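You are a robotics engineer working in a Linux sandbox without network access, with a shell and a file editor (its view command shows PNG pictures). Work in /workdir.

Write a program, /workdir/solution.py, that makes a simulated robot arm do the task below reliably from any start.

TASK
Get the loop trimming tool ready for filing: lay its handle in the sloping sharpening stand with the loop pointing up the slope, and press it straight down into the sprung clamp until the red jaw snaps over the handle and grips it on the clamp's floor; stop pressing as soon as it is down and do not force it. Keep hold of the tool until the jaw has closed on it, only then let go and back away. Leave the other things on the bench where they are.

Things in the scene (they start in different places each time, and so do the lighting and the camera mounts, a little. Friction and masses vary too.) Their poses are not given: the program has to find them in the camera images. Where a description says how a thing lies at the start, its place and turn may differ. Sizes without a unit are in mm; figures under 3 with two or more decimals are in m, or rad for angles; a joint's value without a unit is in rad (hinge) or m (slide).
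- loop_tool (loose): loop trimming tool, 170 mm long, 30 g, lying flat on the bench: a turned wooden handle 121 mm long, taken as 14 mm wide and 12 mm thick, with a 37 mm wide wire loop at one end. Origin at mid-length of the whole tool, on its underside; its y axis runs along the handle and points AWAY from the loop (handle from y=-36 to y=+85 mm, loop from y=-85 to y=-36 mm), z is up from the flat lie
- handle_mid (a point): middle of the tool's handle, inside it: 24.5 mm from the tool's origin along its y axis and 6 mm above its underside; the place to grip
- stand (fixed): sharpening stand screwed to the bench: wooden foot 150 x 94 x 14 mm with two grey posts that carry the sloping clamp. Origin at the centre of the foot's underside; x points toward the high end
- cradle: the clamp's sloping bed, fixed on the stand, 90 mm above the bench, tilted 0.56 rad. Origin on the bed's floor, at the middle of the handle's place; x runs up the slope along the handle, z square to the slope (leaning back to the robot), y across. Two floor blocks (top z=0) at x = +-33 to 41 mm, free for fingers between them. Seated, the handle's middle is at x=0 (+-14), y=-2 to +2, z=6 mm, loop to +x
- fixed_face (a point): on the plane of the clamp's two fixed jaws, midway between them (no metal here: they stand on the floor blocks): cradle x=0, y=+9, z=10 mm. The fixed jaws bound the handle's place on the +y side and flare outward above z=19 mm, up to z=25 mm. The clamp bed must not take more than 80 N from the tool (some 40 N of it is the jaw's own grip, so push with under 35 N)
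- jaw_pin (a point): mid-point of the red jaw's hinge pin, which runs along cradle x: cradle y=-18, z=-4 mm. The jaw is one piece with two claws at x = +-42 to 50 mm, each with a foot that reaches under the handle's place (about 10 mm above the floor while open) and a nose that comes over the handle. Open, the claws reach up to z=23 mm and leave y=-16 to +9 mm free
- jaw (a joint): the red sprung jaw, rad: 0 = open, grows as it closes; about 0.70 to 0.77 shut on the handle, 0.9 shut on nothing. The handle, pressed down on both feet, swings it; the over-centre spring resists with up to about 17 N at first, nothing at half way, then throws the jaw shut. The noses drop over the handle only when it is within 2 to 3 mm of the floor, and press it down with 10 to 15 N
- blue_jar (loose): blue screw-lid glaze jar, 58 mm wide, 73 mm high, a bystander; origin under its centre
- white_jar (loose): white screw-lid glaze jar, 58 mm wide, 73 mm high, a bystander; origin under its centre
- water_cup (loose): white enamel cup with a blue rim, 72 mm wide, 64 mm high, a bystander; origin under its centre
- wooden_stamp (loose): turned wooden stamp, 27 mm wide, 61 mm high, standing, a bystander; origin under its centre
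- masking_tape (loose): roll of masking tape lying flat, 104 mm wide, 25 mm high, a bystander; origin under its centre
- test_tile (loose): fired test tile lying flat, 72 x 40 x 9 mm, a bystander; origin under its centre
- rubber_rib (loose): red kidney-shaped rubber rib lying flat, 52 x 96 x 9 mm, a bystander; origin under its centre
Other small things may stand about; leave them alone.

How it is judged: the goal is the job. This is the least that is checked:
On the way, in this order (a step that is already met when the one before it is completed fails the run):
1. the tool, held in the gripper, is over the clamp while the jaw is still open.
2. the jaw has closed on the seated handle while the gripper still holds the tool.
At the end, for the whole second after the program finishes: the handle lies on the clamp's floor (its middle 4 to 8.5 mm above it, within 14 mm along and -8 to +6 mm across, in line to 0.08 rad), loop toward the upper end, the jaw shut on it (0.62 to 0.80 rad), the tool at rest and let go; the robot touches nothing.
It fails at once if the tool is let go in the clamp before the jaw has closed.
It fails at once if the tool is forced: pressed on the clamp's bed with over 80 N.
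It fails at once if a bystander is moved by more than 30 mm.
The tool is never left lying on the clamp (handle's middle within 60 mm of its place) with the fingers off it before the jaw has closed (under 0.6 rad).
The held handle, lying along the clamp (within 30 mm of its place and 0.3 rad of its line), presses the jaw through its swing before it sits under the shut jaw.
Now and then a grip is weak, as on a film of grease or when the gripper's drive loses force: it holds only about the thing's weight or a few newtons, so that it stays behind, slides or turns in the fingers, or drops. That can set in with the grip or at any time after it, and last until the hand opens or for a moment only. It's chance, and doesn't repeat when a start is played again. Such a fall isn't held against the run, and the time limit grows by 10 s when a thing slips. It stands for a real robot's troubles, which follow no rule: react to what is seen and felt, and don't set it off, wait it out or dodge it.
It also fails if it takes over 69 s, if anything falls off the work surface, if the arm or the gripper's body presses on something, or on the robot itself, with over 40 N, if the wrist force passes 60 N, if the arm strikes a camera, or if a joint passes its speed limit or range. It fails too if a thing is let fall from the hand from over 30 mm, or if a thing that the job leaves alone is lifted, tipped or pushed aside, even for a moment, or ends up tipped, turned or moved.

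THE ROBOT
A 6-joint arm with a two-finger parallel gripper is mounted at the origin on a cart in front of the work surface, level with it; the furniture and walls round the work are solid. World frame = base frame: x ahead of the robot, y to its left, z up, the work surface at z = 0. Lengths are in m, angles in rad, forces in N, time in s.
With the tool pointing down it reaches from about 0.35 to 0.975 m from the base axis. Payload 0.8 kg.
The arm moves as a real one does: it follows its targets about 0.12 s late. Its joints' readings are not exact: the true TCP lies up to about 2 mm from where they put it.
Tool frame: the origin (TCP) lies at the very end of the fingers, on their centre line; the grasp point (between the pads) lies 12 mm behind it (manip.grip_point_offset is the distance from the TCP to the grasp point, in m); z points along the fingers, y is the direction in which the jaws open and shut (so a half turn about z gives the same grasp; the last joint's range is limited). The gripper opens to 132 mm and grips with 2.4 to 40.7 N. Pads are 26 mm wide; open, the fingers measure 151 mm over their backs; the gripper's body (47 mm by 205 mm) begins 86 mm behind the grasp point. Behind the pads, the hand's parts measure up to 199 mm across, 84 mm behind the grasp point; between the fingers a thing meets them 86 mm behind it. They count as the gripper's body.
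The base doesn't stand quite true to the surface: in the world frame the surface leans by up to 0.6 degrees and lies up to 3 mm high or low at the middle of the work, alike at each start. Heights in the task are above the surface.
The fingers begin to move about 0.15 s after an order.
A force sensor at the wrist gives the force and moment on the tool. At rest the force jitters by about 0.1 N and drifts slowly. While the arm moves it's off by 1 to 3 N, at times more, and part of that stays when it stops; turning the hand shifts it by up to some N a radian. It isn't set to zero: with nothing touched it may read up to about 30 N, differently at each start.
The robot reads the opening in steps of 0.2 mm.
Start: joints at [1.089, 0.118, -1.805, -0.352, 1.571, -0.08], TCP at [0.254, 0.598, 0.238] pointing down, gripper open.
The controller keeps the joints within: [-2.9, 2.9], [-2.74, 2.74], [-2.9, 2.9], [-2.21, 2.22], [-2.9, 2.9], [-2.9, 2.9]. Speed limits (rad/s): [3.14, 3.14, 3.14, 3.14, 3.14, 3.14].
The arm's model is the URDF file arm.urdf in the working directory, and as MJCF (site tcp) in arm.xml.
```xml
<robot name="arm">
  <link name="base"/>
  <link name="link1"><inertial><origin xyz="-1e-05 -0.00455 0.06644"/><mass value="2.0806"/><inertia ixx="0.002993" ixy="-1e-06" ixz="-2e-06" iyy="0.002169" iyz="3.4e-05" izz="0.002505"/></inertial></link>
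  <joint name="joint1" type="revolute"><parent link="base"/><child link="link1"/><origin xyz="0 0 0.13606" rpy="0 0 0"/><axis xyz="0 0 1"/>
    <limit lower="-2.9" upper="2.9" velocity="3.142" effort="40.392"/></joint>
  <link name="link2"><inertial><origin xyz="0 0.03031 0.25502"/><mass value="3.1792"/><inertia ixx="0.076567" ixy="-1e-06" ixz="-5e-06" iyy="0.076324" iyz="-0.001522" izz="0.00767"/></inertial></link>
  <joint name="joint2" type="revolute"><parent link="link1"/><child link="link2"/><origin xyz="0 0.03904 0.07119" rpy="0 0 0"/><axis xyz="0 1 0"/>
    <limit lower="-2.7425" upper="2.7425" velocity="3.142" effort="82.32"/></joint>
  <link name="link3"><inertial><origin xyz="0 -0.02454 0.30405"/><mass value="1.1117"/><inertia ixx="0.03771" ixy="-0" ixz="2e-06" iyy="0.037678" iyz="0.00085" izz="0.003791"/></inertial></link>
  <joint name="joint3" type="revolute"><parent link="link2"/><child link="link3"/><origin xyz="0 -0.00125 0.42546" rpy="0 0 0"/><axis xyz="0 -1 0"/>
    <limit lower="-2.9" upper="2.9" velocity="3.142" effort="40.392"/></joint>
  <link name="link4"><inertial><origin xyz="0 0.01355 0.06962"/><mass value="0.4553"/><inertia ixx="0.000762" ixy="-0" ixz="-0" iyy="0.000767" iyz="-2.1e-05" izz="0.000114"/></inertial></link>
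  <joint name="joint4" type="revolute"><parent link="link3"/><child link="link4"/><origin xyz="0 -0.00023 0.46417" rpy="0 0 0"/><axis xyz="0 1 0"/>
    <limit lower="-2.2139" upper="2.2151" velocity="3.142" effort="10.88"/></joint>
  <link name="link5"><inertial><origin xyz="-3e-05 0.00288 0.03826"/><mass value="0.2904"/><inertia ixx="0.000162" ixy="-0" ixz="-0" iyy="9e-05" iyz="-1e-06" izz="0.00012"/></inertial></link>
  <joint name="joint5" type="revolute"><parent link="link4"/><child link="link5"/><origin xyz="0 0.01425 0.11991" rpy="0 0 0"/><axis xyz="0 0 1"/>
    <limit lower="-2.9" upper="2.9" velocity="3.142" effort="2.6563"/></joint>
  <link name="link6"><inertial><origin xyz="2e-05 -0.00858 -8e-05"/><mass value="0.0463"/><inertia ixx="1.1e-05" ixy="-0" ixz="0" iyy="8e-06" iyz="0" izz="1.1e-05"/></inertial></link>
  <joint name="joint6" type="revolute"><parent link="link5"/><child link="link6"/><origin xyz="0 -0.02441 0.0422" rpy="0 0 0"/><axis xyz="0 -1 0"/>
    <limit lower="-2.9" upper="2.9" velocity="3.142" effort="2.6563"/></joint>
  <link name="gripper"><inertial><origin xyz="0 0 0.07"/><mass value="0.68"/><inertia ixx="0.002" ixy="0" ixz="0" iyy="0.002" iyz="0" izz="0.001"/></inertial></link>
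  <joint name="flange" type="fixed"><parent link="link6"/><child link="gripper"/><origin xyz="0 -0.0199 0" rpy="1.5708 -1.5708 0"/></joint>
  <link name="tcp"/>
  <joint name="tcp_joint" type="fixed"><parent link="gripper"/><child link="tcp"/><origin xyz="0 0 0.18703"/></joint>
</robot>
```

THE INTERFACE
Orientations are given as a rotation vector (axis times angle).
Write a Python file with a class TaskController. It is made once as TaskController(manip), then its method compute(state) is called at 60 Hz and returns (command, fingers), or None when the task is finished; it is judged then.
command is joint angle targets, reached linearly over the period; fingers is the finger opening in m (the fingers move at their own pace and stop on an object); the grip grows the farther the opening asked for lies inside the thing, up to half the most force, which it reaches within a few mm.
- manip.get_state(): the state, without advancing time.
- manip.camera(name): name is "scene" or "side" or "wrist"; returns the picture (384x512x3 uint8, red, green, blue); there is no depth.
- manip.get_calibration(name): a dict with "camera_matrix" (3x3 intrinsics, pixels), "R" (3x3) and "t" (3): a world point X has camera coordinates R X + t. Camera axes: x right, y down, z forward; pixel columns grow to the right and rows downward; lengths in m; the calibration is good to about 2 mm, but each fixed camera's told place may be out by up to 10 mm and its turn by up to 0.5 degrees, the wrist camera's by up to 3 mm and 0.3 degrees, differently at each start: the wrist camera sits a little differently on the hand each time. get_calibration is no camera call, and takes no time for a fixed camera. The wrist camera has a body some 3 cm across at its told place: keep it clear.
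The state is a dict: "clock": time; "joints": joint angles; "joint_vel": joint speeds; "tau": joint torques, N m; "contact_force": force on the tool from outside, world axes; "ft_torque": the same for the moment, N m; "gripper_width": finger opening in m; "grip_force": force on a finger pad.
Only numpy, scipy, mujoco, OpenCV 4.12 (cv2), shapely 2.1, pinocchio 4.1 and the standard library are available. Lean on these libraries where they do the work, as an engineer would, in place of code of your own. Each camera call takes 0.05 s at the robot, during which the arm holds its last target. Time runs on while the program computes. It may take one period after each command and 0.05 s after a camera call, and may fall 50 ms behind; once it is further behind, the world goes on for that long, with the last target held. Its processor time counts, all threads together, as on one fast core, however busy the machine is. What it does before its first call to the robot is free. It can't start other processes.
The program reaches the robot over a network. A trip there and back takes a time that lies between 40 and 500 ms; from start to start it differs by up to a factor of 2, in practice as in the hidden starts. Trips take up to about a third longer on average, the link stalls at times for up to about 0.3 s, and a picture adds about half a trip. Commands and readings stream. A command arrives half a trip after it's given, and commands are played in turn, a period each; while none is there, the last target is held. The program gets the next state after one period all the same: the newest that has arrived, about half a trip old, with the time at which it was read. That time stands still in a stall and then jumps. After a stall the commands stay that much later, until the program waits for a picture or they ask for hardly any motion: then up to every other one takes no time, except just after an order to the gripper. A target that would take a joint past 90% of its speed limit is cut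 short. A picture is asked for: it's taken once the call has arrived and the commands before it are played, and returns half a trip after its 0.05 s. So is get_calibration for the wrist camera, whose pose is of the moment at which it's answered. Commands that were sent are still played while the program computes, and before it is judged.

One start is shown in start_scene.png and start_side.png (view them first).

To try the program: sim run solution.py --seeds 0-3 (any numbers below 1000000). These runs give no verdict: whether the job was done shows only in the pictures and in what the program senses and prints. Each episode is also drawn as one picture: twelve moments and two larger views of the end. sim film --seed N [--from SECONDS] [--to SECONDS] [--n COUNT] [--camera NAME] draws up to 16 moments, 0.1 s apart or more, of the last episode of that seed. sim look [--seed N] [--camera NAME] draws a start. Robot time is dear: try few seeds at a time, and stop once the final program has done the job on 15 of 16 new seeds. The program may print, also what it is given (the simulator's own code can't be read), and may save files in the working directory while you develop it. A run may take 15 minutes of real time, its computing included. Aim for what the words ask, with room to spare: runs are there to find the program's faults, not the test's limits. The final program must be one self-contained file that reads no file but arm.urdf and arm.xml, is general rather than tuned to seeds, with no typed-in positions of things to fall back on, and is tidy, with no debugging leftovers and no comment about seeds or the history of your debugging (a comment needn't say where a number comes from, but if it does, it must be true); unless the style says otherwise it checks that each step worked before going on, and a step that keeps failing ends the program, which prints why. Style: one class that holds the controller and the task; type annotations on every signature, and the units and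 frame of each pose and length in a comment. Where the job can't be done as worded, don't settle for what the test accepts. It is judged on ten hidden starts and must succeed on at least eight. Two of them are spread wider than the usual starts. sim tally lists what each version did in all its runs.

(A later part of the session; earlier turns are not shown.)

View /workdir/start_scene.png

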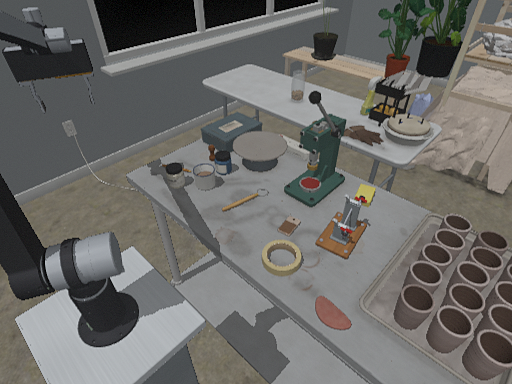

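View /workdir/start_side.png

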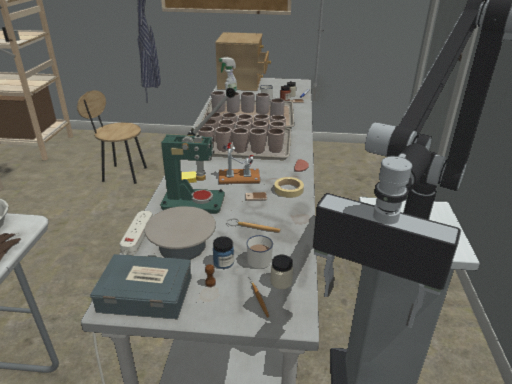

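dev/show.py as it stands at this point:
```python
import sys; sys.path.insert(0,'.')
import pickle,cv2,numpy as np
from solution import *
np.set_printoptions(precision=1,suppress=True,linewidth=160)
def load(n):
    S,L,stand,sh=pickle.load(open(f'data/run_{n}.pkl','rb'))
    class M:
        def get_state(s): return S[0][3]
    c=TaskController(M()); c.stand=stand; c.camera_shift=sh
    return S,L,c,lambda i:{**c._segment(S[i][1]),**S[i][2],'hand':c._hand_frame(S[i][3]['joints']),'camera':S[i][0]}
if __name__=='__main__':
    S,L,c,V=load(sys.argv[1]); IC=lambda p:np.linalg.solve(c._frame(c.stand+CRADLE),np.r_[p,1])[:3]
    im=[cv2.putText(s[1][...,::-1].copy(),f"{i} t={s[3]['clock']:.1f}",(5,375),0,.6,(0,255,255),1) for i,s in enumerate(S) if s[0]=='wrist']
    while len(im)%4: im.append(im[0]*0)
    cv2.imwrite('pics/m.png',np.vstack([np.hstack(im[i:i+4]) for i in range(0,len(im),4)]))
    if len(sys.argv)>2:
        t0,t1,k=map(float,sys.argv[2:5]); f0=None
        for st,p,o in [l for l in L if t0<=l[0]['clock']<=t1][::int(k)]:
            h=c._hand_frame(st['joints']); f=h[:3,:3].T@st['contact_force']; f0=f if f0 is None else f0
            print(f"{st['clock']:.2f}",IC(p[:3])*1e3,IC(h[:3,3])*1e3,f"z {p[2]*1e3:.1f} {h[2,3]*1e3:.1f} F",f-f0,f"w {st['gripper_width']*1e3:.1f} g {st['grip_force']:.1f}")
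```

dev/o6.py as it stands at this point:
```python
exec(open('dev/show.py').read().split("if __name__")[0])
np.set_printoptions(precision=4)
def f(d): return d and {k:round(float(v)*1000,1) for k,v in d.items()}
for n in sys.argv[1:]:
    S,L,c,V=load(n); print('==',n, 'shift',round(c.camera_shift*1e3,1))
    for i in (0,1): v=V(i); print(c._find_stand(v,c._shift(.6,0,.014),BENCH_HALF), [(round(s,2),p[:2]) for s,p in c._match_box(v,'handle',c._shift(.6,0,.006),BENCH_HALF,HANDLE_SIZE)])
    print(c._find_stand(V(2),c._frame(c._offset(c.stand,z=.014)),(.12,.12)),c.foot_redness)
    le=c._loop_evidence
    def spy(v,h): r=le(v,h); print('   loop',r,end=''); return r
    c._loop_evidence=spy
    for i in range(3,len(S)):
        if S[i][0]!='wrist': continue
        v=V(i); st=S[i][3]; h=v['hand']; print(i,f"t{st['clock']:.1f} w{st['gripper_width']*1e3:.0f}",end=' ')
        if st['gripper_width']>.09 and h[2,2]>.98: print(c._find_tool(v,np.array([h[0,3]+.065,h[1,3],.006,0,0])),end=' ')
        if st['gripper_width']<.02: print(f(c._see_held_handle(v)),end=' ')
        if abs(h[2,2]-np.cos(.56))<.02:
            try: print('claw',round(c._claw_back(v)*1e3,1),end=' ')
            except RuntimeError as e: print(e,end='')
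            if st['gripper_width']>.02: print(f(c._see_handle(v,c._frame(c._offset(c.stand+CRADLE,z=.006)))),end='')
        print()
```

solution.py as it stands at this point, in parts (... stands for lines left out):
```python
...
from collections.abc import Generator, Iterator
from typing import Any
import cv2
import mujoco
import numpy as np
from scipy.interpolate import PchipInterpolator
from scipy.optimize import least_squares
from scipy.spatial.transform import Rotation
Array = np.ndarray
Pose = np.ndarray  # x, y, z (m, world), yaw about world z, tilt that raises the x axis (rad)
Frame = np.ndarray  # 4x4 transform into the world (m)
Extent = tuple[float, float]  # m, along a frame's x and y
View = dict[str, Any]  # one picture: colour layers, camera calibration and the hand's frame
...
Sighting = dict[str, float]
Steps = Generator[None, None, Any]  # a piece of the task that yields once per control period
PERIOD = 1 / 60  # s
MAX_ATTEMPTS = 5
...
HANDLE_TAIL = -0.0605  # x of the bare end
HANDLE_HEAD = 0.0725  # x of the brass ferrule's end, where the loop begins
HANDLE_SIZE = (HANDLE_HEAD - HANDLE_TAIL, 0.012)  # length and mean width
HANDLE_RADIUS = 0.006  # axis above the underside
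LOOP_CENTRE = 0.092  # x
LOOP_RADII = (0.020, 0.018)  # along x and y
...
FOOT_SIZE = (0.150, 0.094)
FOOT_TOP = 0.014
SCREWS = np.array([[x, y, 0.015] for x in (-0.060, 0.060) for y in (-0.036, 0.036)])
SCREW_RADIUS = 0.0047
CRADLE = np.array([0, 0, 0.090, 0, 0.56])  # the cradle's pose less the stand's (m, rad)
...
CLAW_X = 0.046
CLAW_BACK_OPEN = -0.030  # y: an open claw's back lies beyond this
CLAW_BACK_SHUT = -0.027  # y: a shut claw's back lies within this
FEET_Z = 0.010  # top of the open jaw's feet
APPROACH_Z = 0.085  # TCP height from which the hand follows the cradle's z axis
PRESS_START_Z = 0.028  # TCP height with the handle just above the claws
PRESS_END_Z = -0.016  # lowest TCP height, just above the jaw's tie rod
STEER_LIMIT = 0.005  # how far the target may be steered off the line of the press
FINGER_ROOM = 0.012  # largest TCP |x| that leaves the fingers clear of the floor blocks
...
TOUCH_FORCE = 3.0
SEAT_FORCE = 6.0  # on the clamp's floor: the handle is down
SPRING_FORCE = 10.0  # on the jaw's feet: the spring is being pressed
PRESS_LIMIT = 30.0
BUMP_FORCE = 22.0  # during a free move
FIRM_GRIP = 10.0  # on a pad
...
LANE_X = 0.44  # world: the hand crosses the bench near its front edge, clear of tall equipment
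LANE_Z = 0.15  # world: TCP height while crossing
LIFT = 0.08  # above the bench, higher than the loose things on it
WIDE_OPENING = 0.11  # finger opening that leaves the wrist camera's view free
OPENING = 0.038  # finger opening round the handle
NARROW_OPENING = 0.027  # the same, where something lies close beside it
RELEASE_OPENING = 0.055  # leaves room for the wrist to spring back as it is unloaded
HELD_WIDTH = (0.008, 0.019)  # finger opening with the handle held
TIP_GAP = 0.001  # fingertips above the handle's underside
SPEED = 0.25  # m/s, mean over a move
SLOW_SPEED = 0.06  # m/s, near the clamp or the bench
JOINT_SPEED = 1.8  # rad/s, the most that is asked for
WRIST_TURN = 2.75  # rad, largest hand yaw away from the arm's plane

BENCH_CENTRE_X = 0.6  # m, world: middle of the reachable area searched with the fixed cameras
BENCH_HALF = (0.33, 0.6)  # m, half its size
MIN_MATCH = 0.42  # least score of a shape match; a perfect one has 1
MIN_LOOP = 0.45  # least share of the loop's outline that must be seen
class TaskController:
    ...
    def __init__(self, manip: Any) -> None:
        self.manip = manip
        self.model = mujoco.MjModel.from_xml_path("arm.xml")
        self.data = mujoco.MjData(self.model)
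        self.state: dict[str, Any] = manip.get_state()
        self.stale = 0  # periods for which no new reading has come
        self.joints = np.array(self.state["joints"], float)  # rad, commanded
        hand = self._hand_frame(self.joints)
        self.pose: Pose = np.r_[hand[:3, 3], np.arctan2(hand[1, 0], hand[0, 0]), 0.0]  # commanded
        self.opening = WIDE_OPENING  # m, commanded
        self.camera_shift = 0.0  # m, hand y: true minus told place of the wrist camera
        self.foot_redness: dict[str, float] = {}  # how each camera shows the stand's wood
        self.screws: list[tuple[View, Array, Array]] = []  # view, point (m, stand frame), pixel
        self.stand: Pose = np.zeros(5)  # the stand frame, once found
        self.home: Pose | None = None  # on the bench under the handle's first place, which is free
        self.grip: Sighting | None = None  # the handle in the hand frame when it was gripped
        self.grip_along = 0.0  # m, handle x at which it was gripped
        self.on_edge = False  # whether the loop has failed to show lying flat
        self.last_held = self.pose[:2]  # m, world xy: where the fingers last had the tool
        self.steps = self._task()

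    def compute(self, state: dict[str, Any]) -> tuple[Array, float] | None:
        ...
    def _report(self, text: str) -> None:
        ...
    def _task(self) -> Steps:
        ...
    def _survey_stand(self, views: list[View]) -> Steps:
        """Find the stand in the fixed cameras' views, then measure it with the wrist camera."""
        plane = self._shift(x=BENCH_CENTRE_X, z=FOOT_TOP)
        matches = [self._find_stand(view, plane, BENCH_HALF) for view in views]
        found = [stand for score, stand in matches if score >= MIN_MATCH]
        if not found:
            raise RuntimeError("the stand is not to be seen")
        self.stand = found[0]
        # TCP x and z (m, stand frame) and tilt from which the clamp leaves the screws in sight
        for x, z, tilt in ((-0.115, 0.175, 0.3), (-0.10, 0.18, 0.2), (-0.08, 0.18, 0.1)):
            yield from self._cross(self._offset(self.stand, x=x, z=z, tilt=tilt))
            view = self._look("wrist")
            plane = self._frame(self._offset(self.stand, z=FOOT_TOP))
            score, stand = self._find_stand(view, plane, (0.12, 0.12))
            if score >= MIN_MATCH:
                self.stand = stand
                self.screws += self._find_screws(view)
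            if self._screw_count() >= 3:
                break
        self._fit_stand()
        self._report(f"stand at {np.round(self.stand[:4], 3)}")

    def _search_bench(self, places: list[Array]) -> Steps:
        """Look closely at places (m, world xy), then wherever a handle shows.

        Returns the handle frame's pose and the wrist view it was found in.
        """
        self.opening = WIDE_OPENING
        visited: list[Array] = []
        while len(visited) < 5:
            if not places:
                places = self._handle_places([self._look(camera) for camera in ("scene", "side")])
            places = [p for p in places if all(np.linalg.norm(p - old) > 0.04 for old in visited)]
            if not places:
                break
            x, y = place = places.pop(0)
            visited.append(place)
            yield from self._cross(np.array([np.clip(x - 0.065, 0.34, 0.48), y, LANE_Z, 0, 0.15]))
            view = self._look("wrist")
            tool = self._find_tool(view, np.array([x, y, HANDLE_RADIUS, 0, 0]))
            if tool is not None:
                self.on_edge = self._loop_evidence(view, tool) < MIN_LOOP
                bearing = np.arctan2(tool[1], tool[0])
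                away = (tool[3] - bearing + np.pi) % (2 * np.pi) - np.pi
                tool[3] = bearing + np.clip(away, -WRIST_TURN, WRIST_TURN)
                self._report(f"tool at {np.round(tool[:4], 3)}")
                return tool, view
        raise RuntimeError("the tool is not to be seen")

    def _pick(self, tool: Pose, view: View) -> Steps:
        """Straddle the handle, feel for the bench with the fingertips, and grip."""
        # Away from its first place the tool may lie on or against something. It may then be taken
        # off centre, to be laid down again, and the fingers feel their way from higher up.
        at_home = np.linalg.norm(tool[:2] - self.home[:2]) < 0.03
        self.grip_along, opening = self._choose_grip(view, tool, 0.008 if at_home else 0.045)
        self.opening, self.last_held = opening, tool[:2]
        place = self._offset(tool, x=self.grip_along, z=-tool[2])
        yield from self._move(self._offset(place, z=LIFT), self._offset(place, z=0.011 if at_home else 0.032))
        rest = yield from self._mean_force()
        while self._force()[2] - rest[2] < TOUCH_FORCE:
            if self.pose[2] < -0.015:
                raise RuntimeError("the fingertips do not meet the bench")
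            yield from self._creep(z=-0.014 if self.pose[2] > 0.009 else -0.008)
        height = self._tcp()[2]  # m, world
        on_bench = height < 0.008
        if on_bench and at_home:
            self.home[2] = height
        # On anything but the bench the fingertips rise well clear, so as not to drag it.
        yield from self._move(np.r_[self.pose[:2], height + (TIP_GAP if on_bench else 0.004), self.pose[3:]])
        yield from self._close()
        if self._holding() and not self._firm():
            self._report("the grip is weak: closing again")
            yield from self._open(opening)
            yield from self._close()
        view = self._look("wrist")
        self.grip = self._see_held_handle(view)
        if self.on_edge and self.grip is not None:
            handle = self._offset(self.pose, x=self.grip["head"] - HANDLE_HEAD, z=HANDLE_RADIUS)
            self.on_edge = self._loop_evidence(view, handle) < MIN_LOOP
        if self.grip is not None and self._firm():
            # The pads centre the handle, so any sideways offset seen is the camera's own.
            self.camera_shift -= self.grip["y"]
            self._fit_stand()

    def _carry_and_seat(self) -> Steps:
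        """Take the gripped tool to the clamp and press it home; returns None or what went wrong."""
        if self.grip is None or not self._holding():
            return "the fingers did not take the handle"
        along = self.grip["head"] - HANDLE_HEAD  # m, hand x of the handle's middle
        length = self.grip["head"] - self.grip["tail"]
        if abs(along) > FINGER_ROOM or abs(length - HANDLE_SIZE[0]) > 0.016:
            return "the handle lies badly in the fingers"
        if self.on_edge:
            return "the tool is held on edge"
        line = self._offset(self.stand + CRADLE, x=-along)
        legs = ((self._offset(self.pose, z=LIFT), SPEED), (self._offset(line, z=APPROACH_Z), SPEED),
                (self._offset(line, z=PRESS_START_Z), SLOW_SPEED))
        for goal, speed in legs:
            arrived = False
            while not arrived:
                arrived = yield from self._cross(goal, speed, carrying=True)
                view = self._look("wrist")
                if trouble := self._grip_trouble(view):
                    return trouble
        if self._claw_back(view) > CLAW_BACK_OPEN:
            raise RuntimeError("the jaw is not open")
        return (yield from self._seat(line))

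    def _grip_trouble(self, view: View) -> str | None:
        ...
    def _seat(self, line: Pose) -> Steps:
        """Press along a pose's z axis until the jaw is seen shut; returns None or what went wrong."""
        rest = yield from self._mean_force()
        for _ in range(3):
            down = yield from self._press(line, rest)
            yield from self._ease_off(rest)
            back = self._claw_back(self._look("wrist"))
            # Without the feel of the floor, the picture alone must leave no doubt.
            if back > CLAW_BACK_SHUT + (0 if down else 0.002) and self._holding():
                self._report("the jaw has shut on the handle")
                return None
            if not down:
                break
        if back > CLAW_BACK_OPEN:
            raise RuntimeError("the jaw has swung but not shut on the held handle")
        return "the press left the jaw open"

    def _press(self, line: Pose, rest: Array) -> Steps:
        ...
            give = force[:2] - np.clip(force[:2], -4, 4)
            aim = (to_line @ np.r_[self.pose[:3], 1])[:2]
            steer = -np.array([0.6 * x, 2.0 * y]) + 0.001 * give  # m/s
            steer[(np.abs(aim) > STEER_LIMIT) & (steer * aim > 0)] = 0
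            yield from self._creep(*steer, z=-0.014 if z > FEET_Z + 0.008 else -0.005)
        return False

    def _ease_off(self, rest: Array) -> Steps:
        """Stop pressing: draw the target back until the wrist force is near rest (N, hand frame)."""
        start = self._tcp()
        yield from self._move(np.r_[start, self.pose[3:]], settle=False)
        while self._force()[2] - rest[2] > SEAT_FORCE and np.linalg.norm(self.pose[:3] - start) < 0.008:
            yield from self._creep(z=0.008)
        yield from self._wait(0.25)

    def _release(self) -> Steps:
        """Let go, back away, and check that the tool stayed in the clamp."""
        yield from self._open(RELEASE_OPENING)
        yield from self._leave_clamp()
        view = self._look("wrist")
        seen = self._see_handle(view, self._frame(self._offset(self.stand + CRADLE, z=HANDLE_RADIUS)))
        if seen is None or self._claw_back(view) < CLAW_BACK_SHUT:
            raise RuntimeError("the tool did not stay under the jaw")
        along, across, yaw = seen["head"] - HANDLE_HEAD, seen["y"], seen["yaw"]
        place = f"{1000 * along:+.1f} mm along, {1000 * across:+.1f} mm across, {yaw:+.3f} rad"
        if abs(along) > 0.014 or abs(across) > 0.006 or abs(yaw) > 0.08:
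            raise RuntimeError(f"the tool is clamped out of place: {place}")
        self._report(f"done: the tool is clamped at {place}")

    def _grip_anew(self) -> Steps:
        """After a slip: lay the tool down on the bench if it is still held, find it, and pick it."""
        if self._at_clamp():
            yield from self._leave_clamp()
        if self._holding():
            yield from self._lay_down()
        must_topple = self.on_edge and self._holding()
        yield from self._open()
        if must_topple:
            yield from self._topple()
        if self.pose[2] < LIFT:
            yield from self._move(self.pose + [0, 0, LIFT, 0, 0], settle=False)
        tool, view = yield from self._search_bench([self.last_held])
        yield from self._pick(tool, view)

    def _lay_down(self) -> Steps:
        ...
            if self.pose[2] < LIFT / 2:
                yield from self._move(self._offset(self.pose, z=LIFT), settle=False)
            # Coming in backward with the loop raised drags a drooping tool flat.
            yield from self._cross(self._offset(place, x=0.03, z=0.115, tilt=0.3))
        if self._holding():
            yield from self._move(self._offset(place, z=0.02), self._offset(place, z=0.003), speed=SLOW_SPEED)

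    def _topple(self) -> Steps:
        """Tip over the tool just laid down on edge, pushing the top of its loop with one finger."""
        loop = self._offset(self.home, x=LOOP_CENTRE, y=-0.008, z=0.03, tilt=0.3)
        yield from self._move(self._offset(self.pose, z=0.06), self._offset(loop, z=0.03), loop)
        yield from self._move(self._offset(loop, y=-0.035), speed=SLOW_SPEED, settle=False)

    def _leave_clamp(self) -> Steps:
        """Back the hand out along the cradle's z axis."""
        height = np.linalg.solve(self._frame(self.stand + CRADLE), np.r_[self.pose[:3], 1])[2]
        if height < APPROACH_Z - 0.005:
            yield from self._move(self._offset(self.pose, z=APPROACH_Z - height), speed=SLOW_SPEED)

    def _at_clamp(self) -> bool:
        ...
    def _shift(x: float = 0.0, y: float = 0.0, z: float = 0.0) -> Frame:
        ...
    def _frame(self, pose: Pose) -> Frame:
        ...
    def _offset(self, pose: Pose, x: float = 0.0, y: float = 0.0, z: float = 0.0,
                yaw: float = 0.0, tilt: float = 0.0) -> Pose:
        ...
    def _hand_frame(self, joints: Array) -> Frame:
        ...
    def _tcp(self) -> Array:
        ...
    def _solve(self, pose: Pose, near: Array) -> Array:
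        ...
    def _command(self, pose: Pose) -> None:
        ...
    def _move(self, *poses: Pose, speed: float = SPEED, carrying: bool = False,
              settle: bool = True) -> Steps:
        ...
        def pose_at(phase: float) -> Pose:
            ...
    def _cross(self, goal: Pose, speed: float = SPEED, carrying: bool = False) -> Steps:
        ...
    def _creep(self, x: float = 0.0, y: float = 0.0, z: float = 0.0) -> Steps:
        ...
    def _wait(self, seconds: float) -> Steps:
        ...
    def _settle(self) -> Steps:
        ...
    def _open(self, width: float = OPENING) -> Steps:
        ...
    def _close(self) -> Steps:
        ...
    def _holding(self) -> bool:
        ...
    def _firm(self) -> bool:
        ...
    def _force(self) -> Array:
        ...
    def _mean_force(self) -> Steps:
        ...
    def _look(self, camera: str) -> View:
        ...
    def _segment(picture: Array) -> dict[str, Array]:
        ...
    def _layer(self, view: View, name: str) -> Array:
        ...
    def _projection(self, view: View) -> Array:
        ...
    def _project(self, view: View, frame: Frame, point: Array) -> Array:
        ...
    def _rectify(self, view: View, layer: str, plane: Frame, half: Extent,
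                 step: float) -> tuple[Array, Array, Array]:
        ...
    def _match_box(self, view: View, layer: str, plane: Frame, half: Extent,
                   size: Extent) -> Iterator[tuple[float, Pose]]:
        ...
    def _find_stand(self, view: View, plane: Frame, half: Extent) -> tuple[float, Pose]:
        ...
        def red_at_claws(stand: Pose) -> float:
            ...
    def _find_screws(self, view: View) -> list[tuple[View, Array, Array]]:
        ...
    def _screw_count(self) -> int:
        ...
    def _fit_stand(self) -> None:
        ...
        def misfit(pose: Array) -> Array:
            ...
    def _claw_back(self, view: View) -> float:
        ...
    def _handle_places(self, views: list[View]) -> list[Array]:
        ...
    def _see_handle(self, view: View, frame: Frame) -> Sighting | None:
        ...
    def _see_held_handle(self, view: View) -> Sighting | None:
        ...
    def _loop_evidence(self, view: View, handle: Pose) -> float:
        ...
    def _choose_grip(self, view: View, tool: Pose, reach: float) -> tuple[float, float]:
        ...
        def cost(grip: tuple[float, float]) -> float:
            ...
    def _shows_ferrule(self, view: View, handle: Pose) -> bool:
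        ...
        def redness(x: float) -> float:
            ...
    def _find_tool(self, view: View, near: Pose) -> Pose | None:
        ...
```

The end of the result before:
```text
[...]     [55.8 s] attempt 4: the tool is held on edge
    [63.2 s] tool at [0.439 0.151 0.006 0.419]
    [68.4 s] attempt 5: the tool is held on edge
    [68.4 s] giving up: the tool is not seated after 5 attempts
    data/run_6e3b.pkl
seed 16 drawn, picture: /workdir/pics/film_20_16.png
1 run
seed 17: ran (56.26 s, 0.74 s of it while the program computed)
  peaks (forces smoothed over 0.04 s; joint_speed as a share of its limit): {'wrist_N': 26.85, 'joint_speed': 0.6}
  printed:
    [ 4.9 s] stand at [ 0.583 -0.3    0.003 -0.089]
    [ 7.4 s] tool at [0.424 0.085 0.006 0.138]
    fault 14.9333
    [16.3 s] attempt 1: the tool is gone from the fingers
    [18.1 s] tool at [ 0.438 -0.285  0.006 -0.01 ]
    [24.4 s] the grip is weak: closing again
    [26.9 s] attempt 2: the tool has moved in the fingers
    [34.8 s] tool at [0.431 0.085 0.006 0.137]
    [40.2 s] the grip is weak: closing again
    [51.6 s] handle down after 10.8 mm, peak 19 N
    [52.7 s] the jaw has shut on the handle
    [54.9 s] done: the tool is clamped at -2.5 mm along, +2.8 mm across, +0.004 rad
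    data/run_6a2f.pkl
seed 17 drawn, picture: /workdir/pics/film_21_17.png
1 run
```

```bash
cd /workdir; python dev/show.py 6a2f 22.5 27 6 | cut -c50-; cp pics/m.png pics/m2.png; python dev/o6.py 6a2f | tail -12; python dev/show.py 6e3b; sim film --seed 16 --from 32.5 --to 35.5 --n 12 --camera wrist
```

View /workdir/pics/m.png

View /workdir/pics/m2.png

View /workdir/pics/part_3_16.png

```text
3] z -0.9 0.4 F [0. 0. 0.] w 37.9 g 0.5
4] z 1.3 0.3 F [-2.7  1.7  3.8] w 37.9 g 2.4
5] z 1.4 0.2 F [-3.4  2.1  5.2] w 37.9 g 3.5
5] z 1.4 0.2 F [-2.9  2.   4.9] w 37.9 g 3.3
5] z 1.4 0.2 F [-2.8  1.6  4.6] w 37.9 g 3.1
5] z 1.4 0.2 F [-2.7  1.7  4.7] w 37.9 g 3.1
5] z 1.4 0.2 F [-2.7  1.6  5. ] w 37.9 g 3.2
5] z 1.4 0.2 F [-2.6  1.3  4.9] w 37.9 g 3.2
5] z 1.4 0.2 F [-2.5  1.6  4.8] w 37.9 g 3.2
5] z 1.4 0.2 F [-2.9  1.9  4.7] w 37.9 g 3.2
5] z 1.4 0.2 F [-2.7  1.8  4.9] w 37.9 g 3.2
5] z 1.4 0.2 F [-2.7  1.6  4.8] w 37.9 g 3.2
5] z 1.4 0.2 F [-3.   1.6  4.9] w 37.9 g 3.2
5] z 1.4 0.2 F [-2.8  1.8  4.7] w 37.9 g 3.2
5] z 1.4 0.2 F [-2.5  1.7  4.7] w 37.9 g 3.2
5] z 1.4 0.2 F [-2.6  1.8  4.6] w 37.9 g 3.2
5] z 1.4 0.3 F [ 0.7 -1.6 -0.8] w 32.3 g 0.4
4] z 1.4 0.3 F [ 1.9 -1.1  0.4] w 14.0 g 8.6
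3] z 1.4 0.3 F [ 1.3 -2.1 -0.1] w 14.0 g 20.7
3] z 1.4 0.3 F [ 0.6 -2.2  0.6] w 14.3 g 16.3
7] z 1.4 0.4 F [ 0.3 -1.1 -0.7] w 14.3 g 7.3
6] z 1.4 0.4 F [ 0.6 -0.9 -0.4] w 14.3 g 7.2
5] z 1.4 0.4 F [-8.7  7.4 14.6] w 19.8 g 9.2
6] z 1.4 0.3 F [-12.4  12.8  23.5] w 33.9 g 12.0
6] z 1.4 2.6 F [-0.1  0.2  3.8] w 37.5 g 0.0
3] z 1.4 1.2 F [-0.  -1.  -0.9] w 37.9 g 0.0
9] z 1.4 1.4 F [ 1.8  0.  -0.7] w 32.3 g 0.0
6] z 1.4 1.0 F [ 0.6 -2.3 -2.1] w 14.0 g 20.3
5] z 1.4 1.5 F [ 1.3 -0.8 -1.4] w 14.0 g 20.3
5] z 1.4 1.0 F [-0.9 -1.  -1.8] w 14.0 g 20.3
 ] z 3.0 1.0 F [ 0.4 -0.5 -1.7] w 14.0 g 20.3
1] z 11.6 1.1 F [ 0.3 -0.6 -1.9] w 14.0 g 20.3
2] z 27.9 1.3 F [ 0.3 -1.3 -2.7] w 14.0 g 20.3
2] z 47.9 9.5 F [ 0.6 -1.  -2.1] w 14.0 g 20.3
4] z 66.1 23.9 F [ 0.7 -1.3 -2.4] w 14.0 g 20.3
2] z 77.7 46.7 F [ 1.9 -0.3 -2.3] w 14.0 g 20.3
4] z 81.3 63.9 F [ 0.6 -0.  -0.9] w 14.0 g 20.3
6] z 81.4 73.6 F [ 0.4 -0.6 -1.6] w 14.0 g 20.3
3] z 81.4 77.1 F [ 0.1 -0.2 -2. ] w 14.0 g 20.3
 ] z 81.4 78.3 F [ 0.6 -0.2 -1.6] w 14.0 g 20.3
4] z 81.4 79.3 F [ 0.7 -0.3 -1.8] w 14.0 g 20.3
1] z 82.1 80.8 F [ 0.8 -0.7 -2. ] w 14.0 g 20.3
5 t13.7 w14 {'tail': -63.0, 'head': 73.5, 'y': -0.0, 'girth': 10.2, 'yaw': -4.2} 
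6 t16.3 w0 None claw -33.0 
7 t18.1 w110    loop 0.55   loop 0.0[ 0.4381 -0.2847  0.006  -0.0098  0.    ] 
8 t25.6 w14 {'tail': -58.0, 'head': 73.5, 'y': 0.0, 'girth': 10.3, 'yaw': -0.9} 
9 t26.9 w14 {'tail': -58.0, 'head': 79.5, 'y': -0.0, 'girth': 10.0, 'yaw': -0.1} 
10 t34.8 w110    loop 1.0   loop 0.0[0.4316 0.0847 0.006  0.1367 0.    ] 
11 t41.5 w14 {'tail': -63.0, 'head': 73.5, 'y': 0.0, 'girth': 10.1, 'yaw': -2.6} 
12 t42.9 w14 {'tail': -63.0, 'head': 73.5, 'y': -0.0, 'girth': 10.1, 'yaw': -0.8} 
13 t45.5 w14 {'tail': -63.0, 'head': 73.5, 'y': 0.0, 'girth': 9.9, 'yaw': -3.3} claw -33.0 
14 t46.9 w14 {'tail': -63.0, 'head': 73.5, 'y': 0.1, 'girth': 9.9, 'yaw': -4.0} claw -33.0 
15 t52.7 w14 {'tail': -63.5, 'head': 73.0, 'y': -0.0, 'girth': 10.0, 'yaw': -2.4} claw -22.0 
16 t54.9 w55 claw -21.5 {'tail': -66.0, 'head': 70.0, 'y': 2.8, 'girth': 9.9, 'yaw': 4.5}
picture: /workdir/pics/part_3_16.png
```

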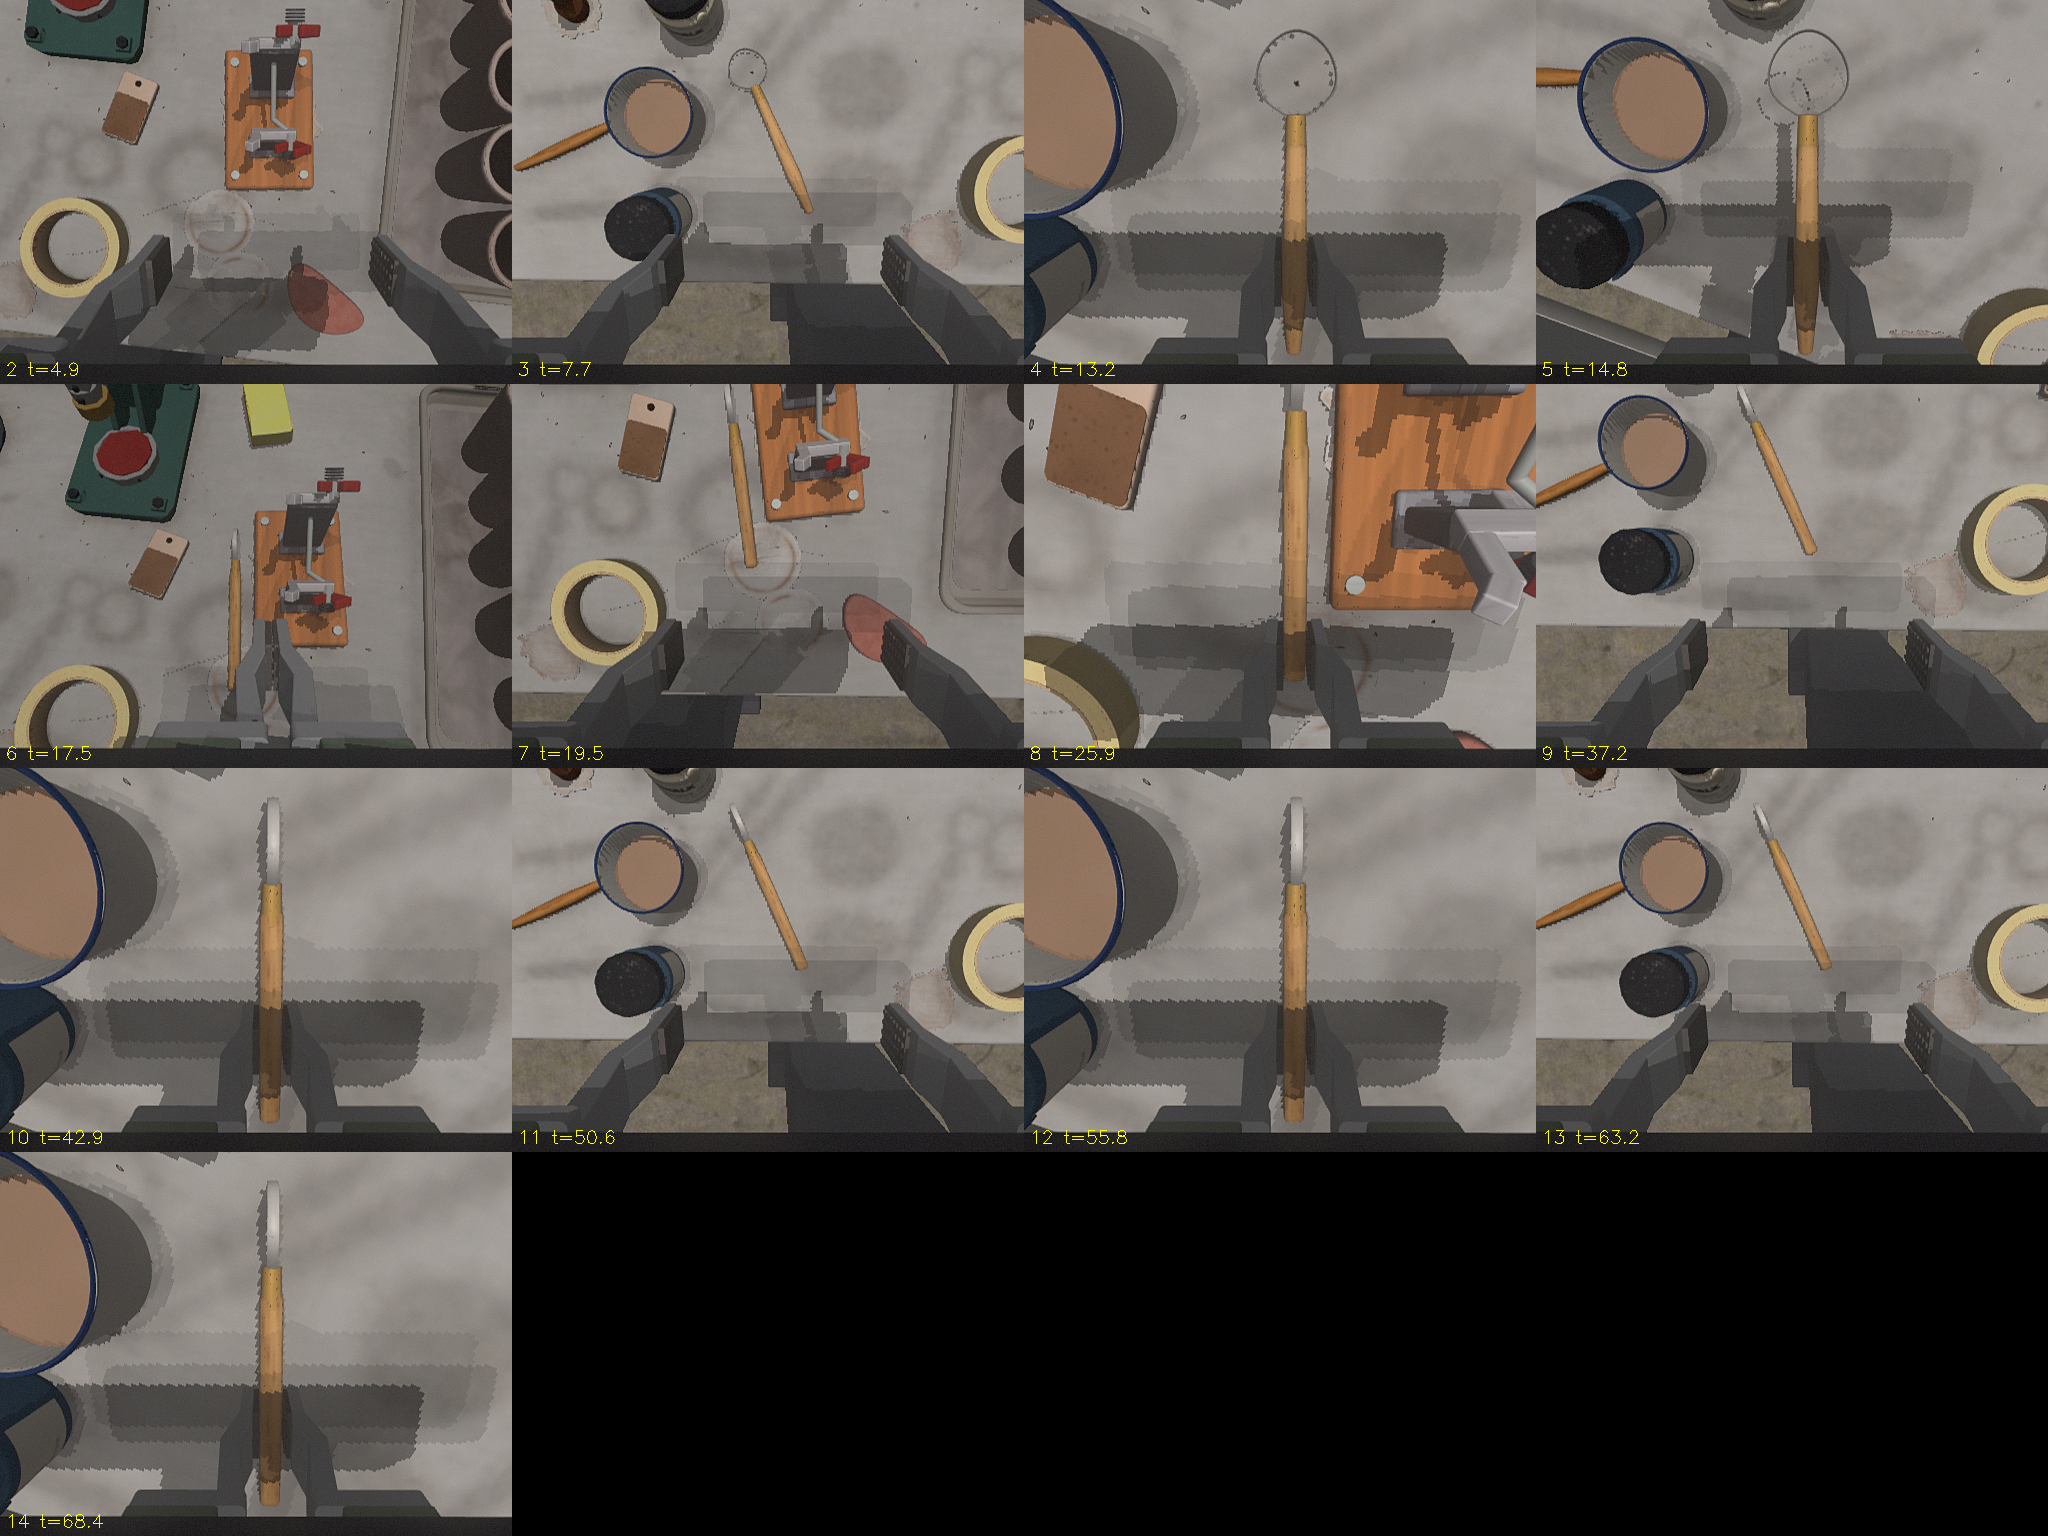

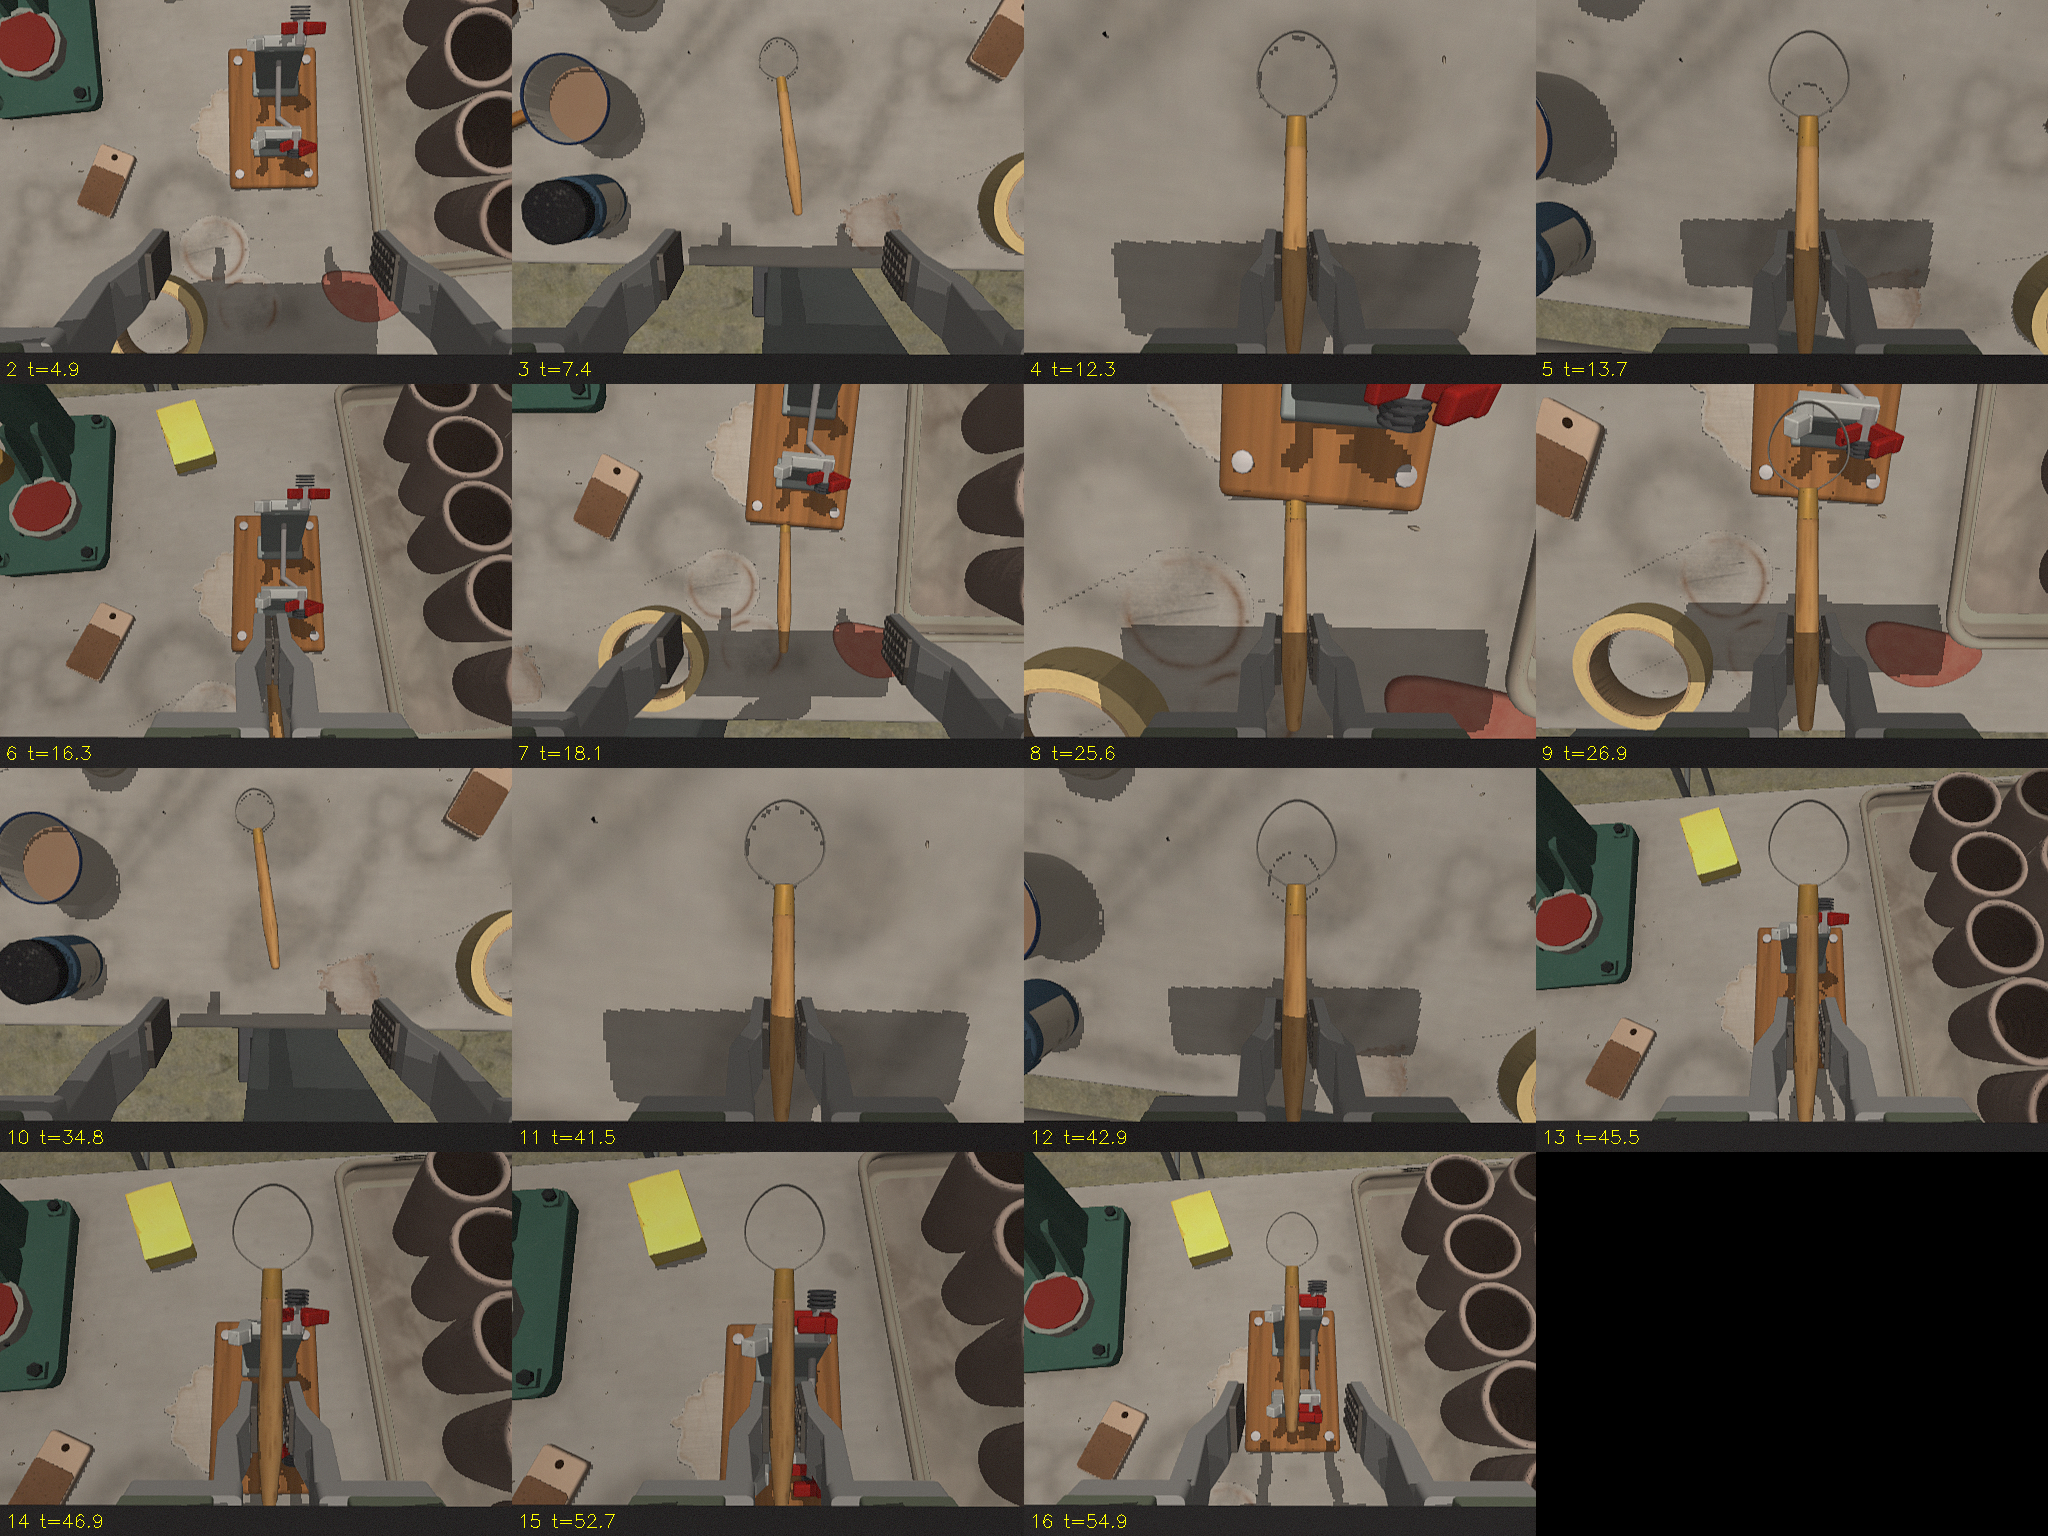

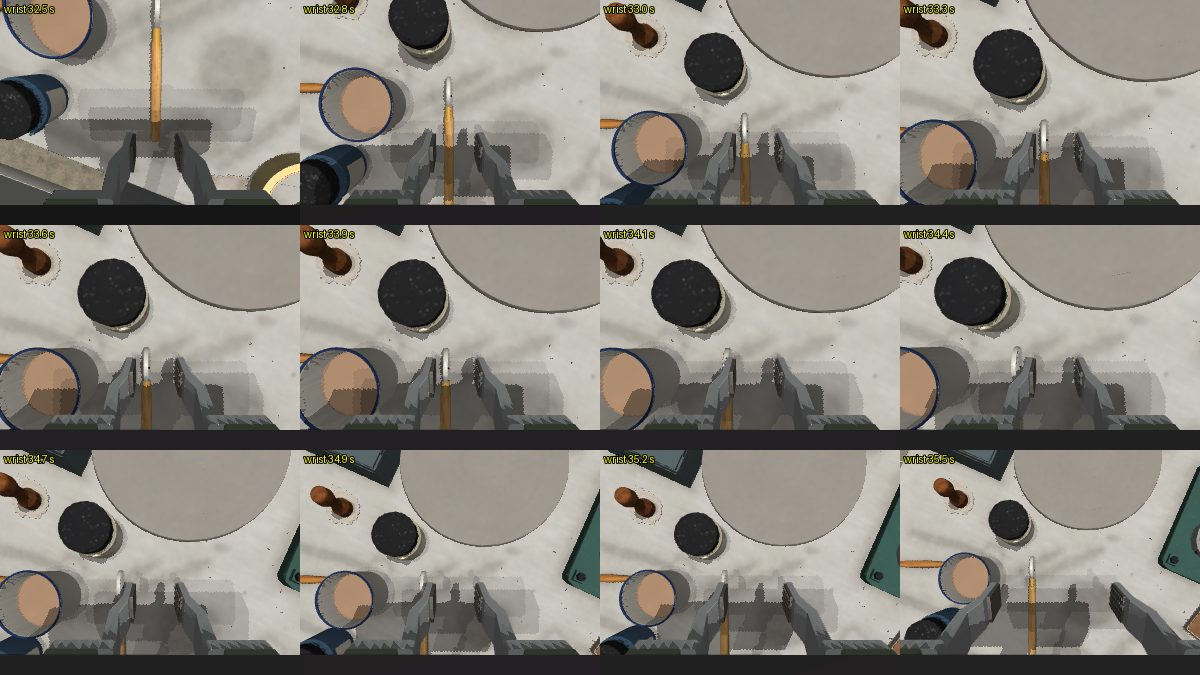

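```bash
cd /workdir; python - <<'E'
exec(open('dev/ed.py').read())
a=s.index("    def _topple"); b=s.index("    def _leave_clamp"); s=s[:a]+s[b:]
rep('''        must_topple = self.on_edge and self._holding()
''','')
rep('''        if must_topple:
            yield from self._topple()
''','')
rep('''        if self.on_edge:
            return "the tool is held on edge"
''','')
rep('''        view = self._look("wrist")
        self.grip = self._see_held_handle(view)
        if self.on_edge and self.grip is not None:
            handle = self._offset(self.pose, x=self.grip["head"] - HANDLE_HEAD, z=HANDLE_RADIUS)
            self.on_edge = self._loop_evidence(view, handle) < MIN_LOOP
''','''        self.grip = self._see_held_handle(self._look("wrist"))
''')
rep('''                self.on_edge = self._loop_evidence(view, tool) < MIN_LOOP
''','')
rep('''        self.on_edge = False  # whether the loop has failed to show lying flat
''','')
rep('''        seen = self._see_handle(view, self._frame(self._offset(self.stand + CRADLE, z=HANDLE_RADIUS)))
''','''        seat = self._offset(self.stand + CRADLE, z=HANDLE_RADIUS)
        seen = self._see_handle(view, self._frame(seat))
''')
rep('''        self._report(f"done: the tool is clamped at {place}")
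''','''        self._report(f"done: the tool is clamped at {place}")
        if self._loop_evidence(view, self._offset(seat, x=along, y=across)) < MIN_LOOP:
            self._report("note: the loop is not seen lying flat; it may stand on edge after a fall")
''')
a=s.index("        on_bench = height"); b=s.index("        yield from self._close()\n        if self._holding() and not")
s=s[:a]+'''        yield from self._ease_off(rest, TOUCH_FORCE)
        if height > 0.008:
            # This is not the bench: rise well clear, so that the closing fingers do not drag it.
            yield from self._move(self._offset(self.pose, z=0.003))
        elif at_home:
            self.home[2] = height
'''+s[b:]
rep("TIP_GAP = 0.001  # fingertips above the handle's underside\n","")
rep('''    def _ease_off(self, rest: Array) -> Steps:
        """Stop pressing: draw the target back until the wrist force is near rest (N, hand frame)."""''','''    def _ease_off(self, rest: Array, load: float) -> Steps:
        """Stop pressing: draw back until the wrist force is within load of rest (N, hand frame)."""''')
rep("rest[2] > SEAT_FORCE and np.linalg","rest[2] > load and np.linalg")
rep("self._ease_off(rest)\n","self._ease_off(rest, SEAT_FORCE)\n")
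rep("yield from self._creep(z=0.008)","yield from self._creep(z=0.006)")
save()
E
echo drop-0.02 > dev/mode; sim run dev/faults.py --seeds 16
```

```text
seed 16: ran (55.78 s, 0.72 s of it while the program computed)
  peaks (forces smoothed over 0.04 s; joint_speed as a share of its limit): {'wrist_N': 19.2, 'joint_speed': 0.54}
  printed:
    [ 4.9 s] stand at [ 0.563 -0.264  0.001  0.111]
    [ 7.7 s] tool at [0.436 0.151 0.006 0.423]
    fault 15.4083
    [17.1 s] attempt 1: the tool is gone from the fingers
    [19.1 s] tool at [ 0.492 -0.209  0.006  0.28 ]
    [25.7 s] attempt 2: the handle lies badly in the fingers
    [35.0 s] tool at [0.435 0.151 0.006 0.417]
    [50.8 s] handle down after 10.8 mm, peak 20 N
    [51.9 s] the jaw has shut on the handle
    [54.4 s] done: the tool is clamped at -1.0 mm along, +2.7 mm across, +0.004 rad
    data/run_6e3b.pkl
seed 16 drawn, picture: /workdir/pics/film_22_16.png
1 run
```

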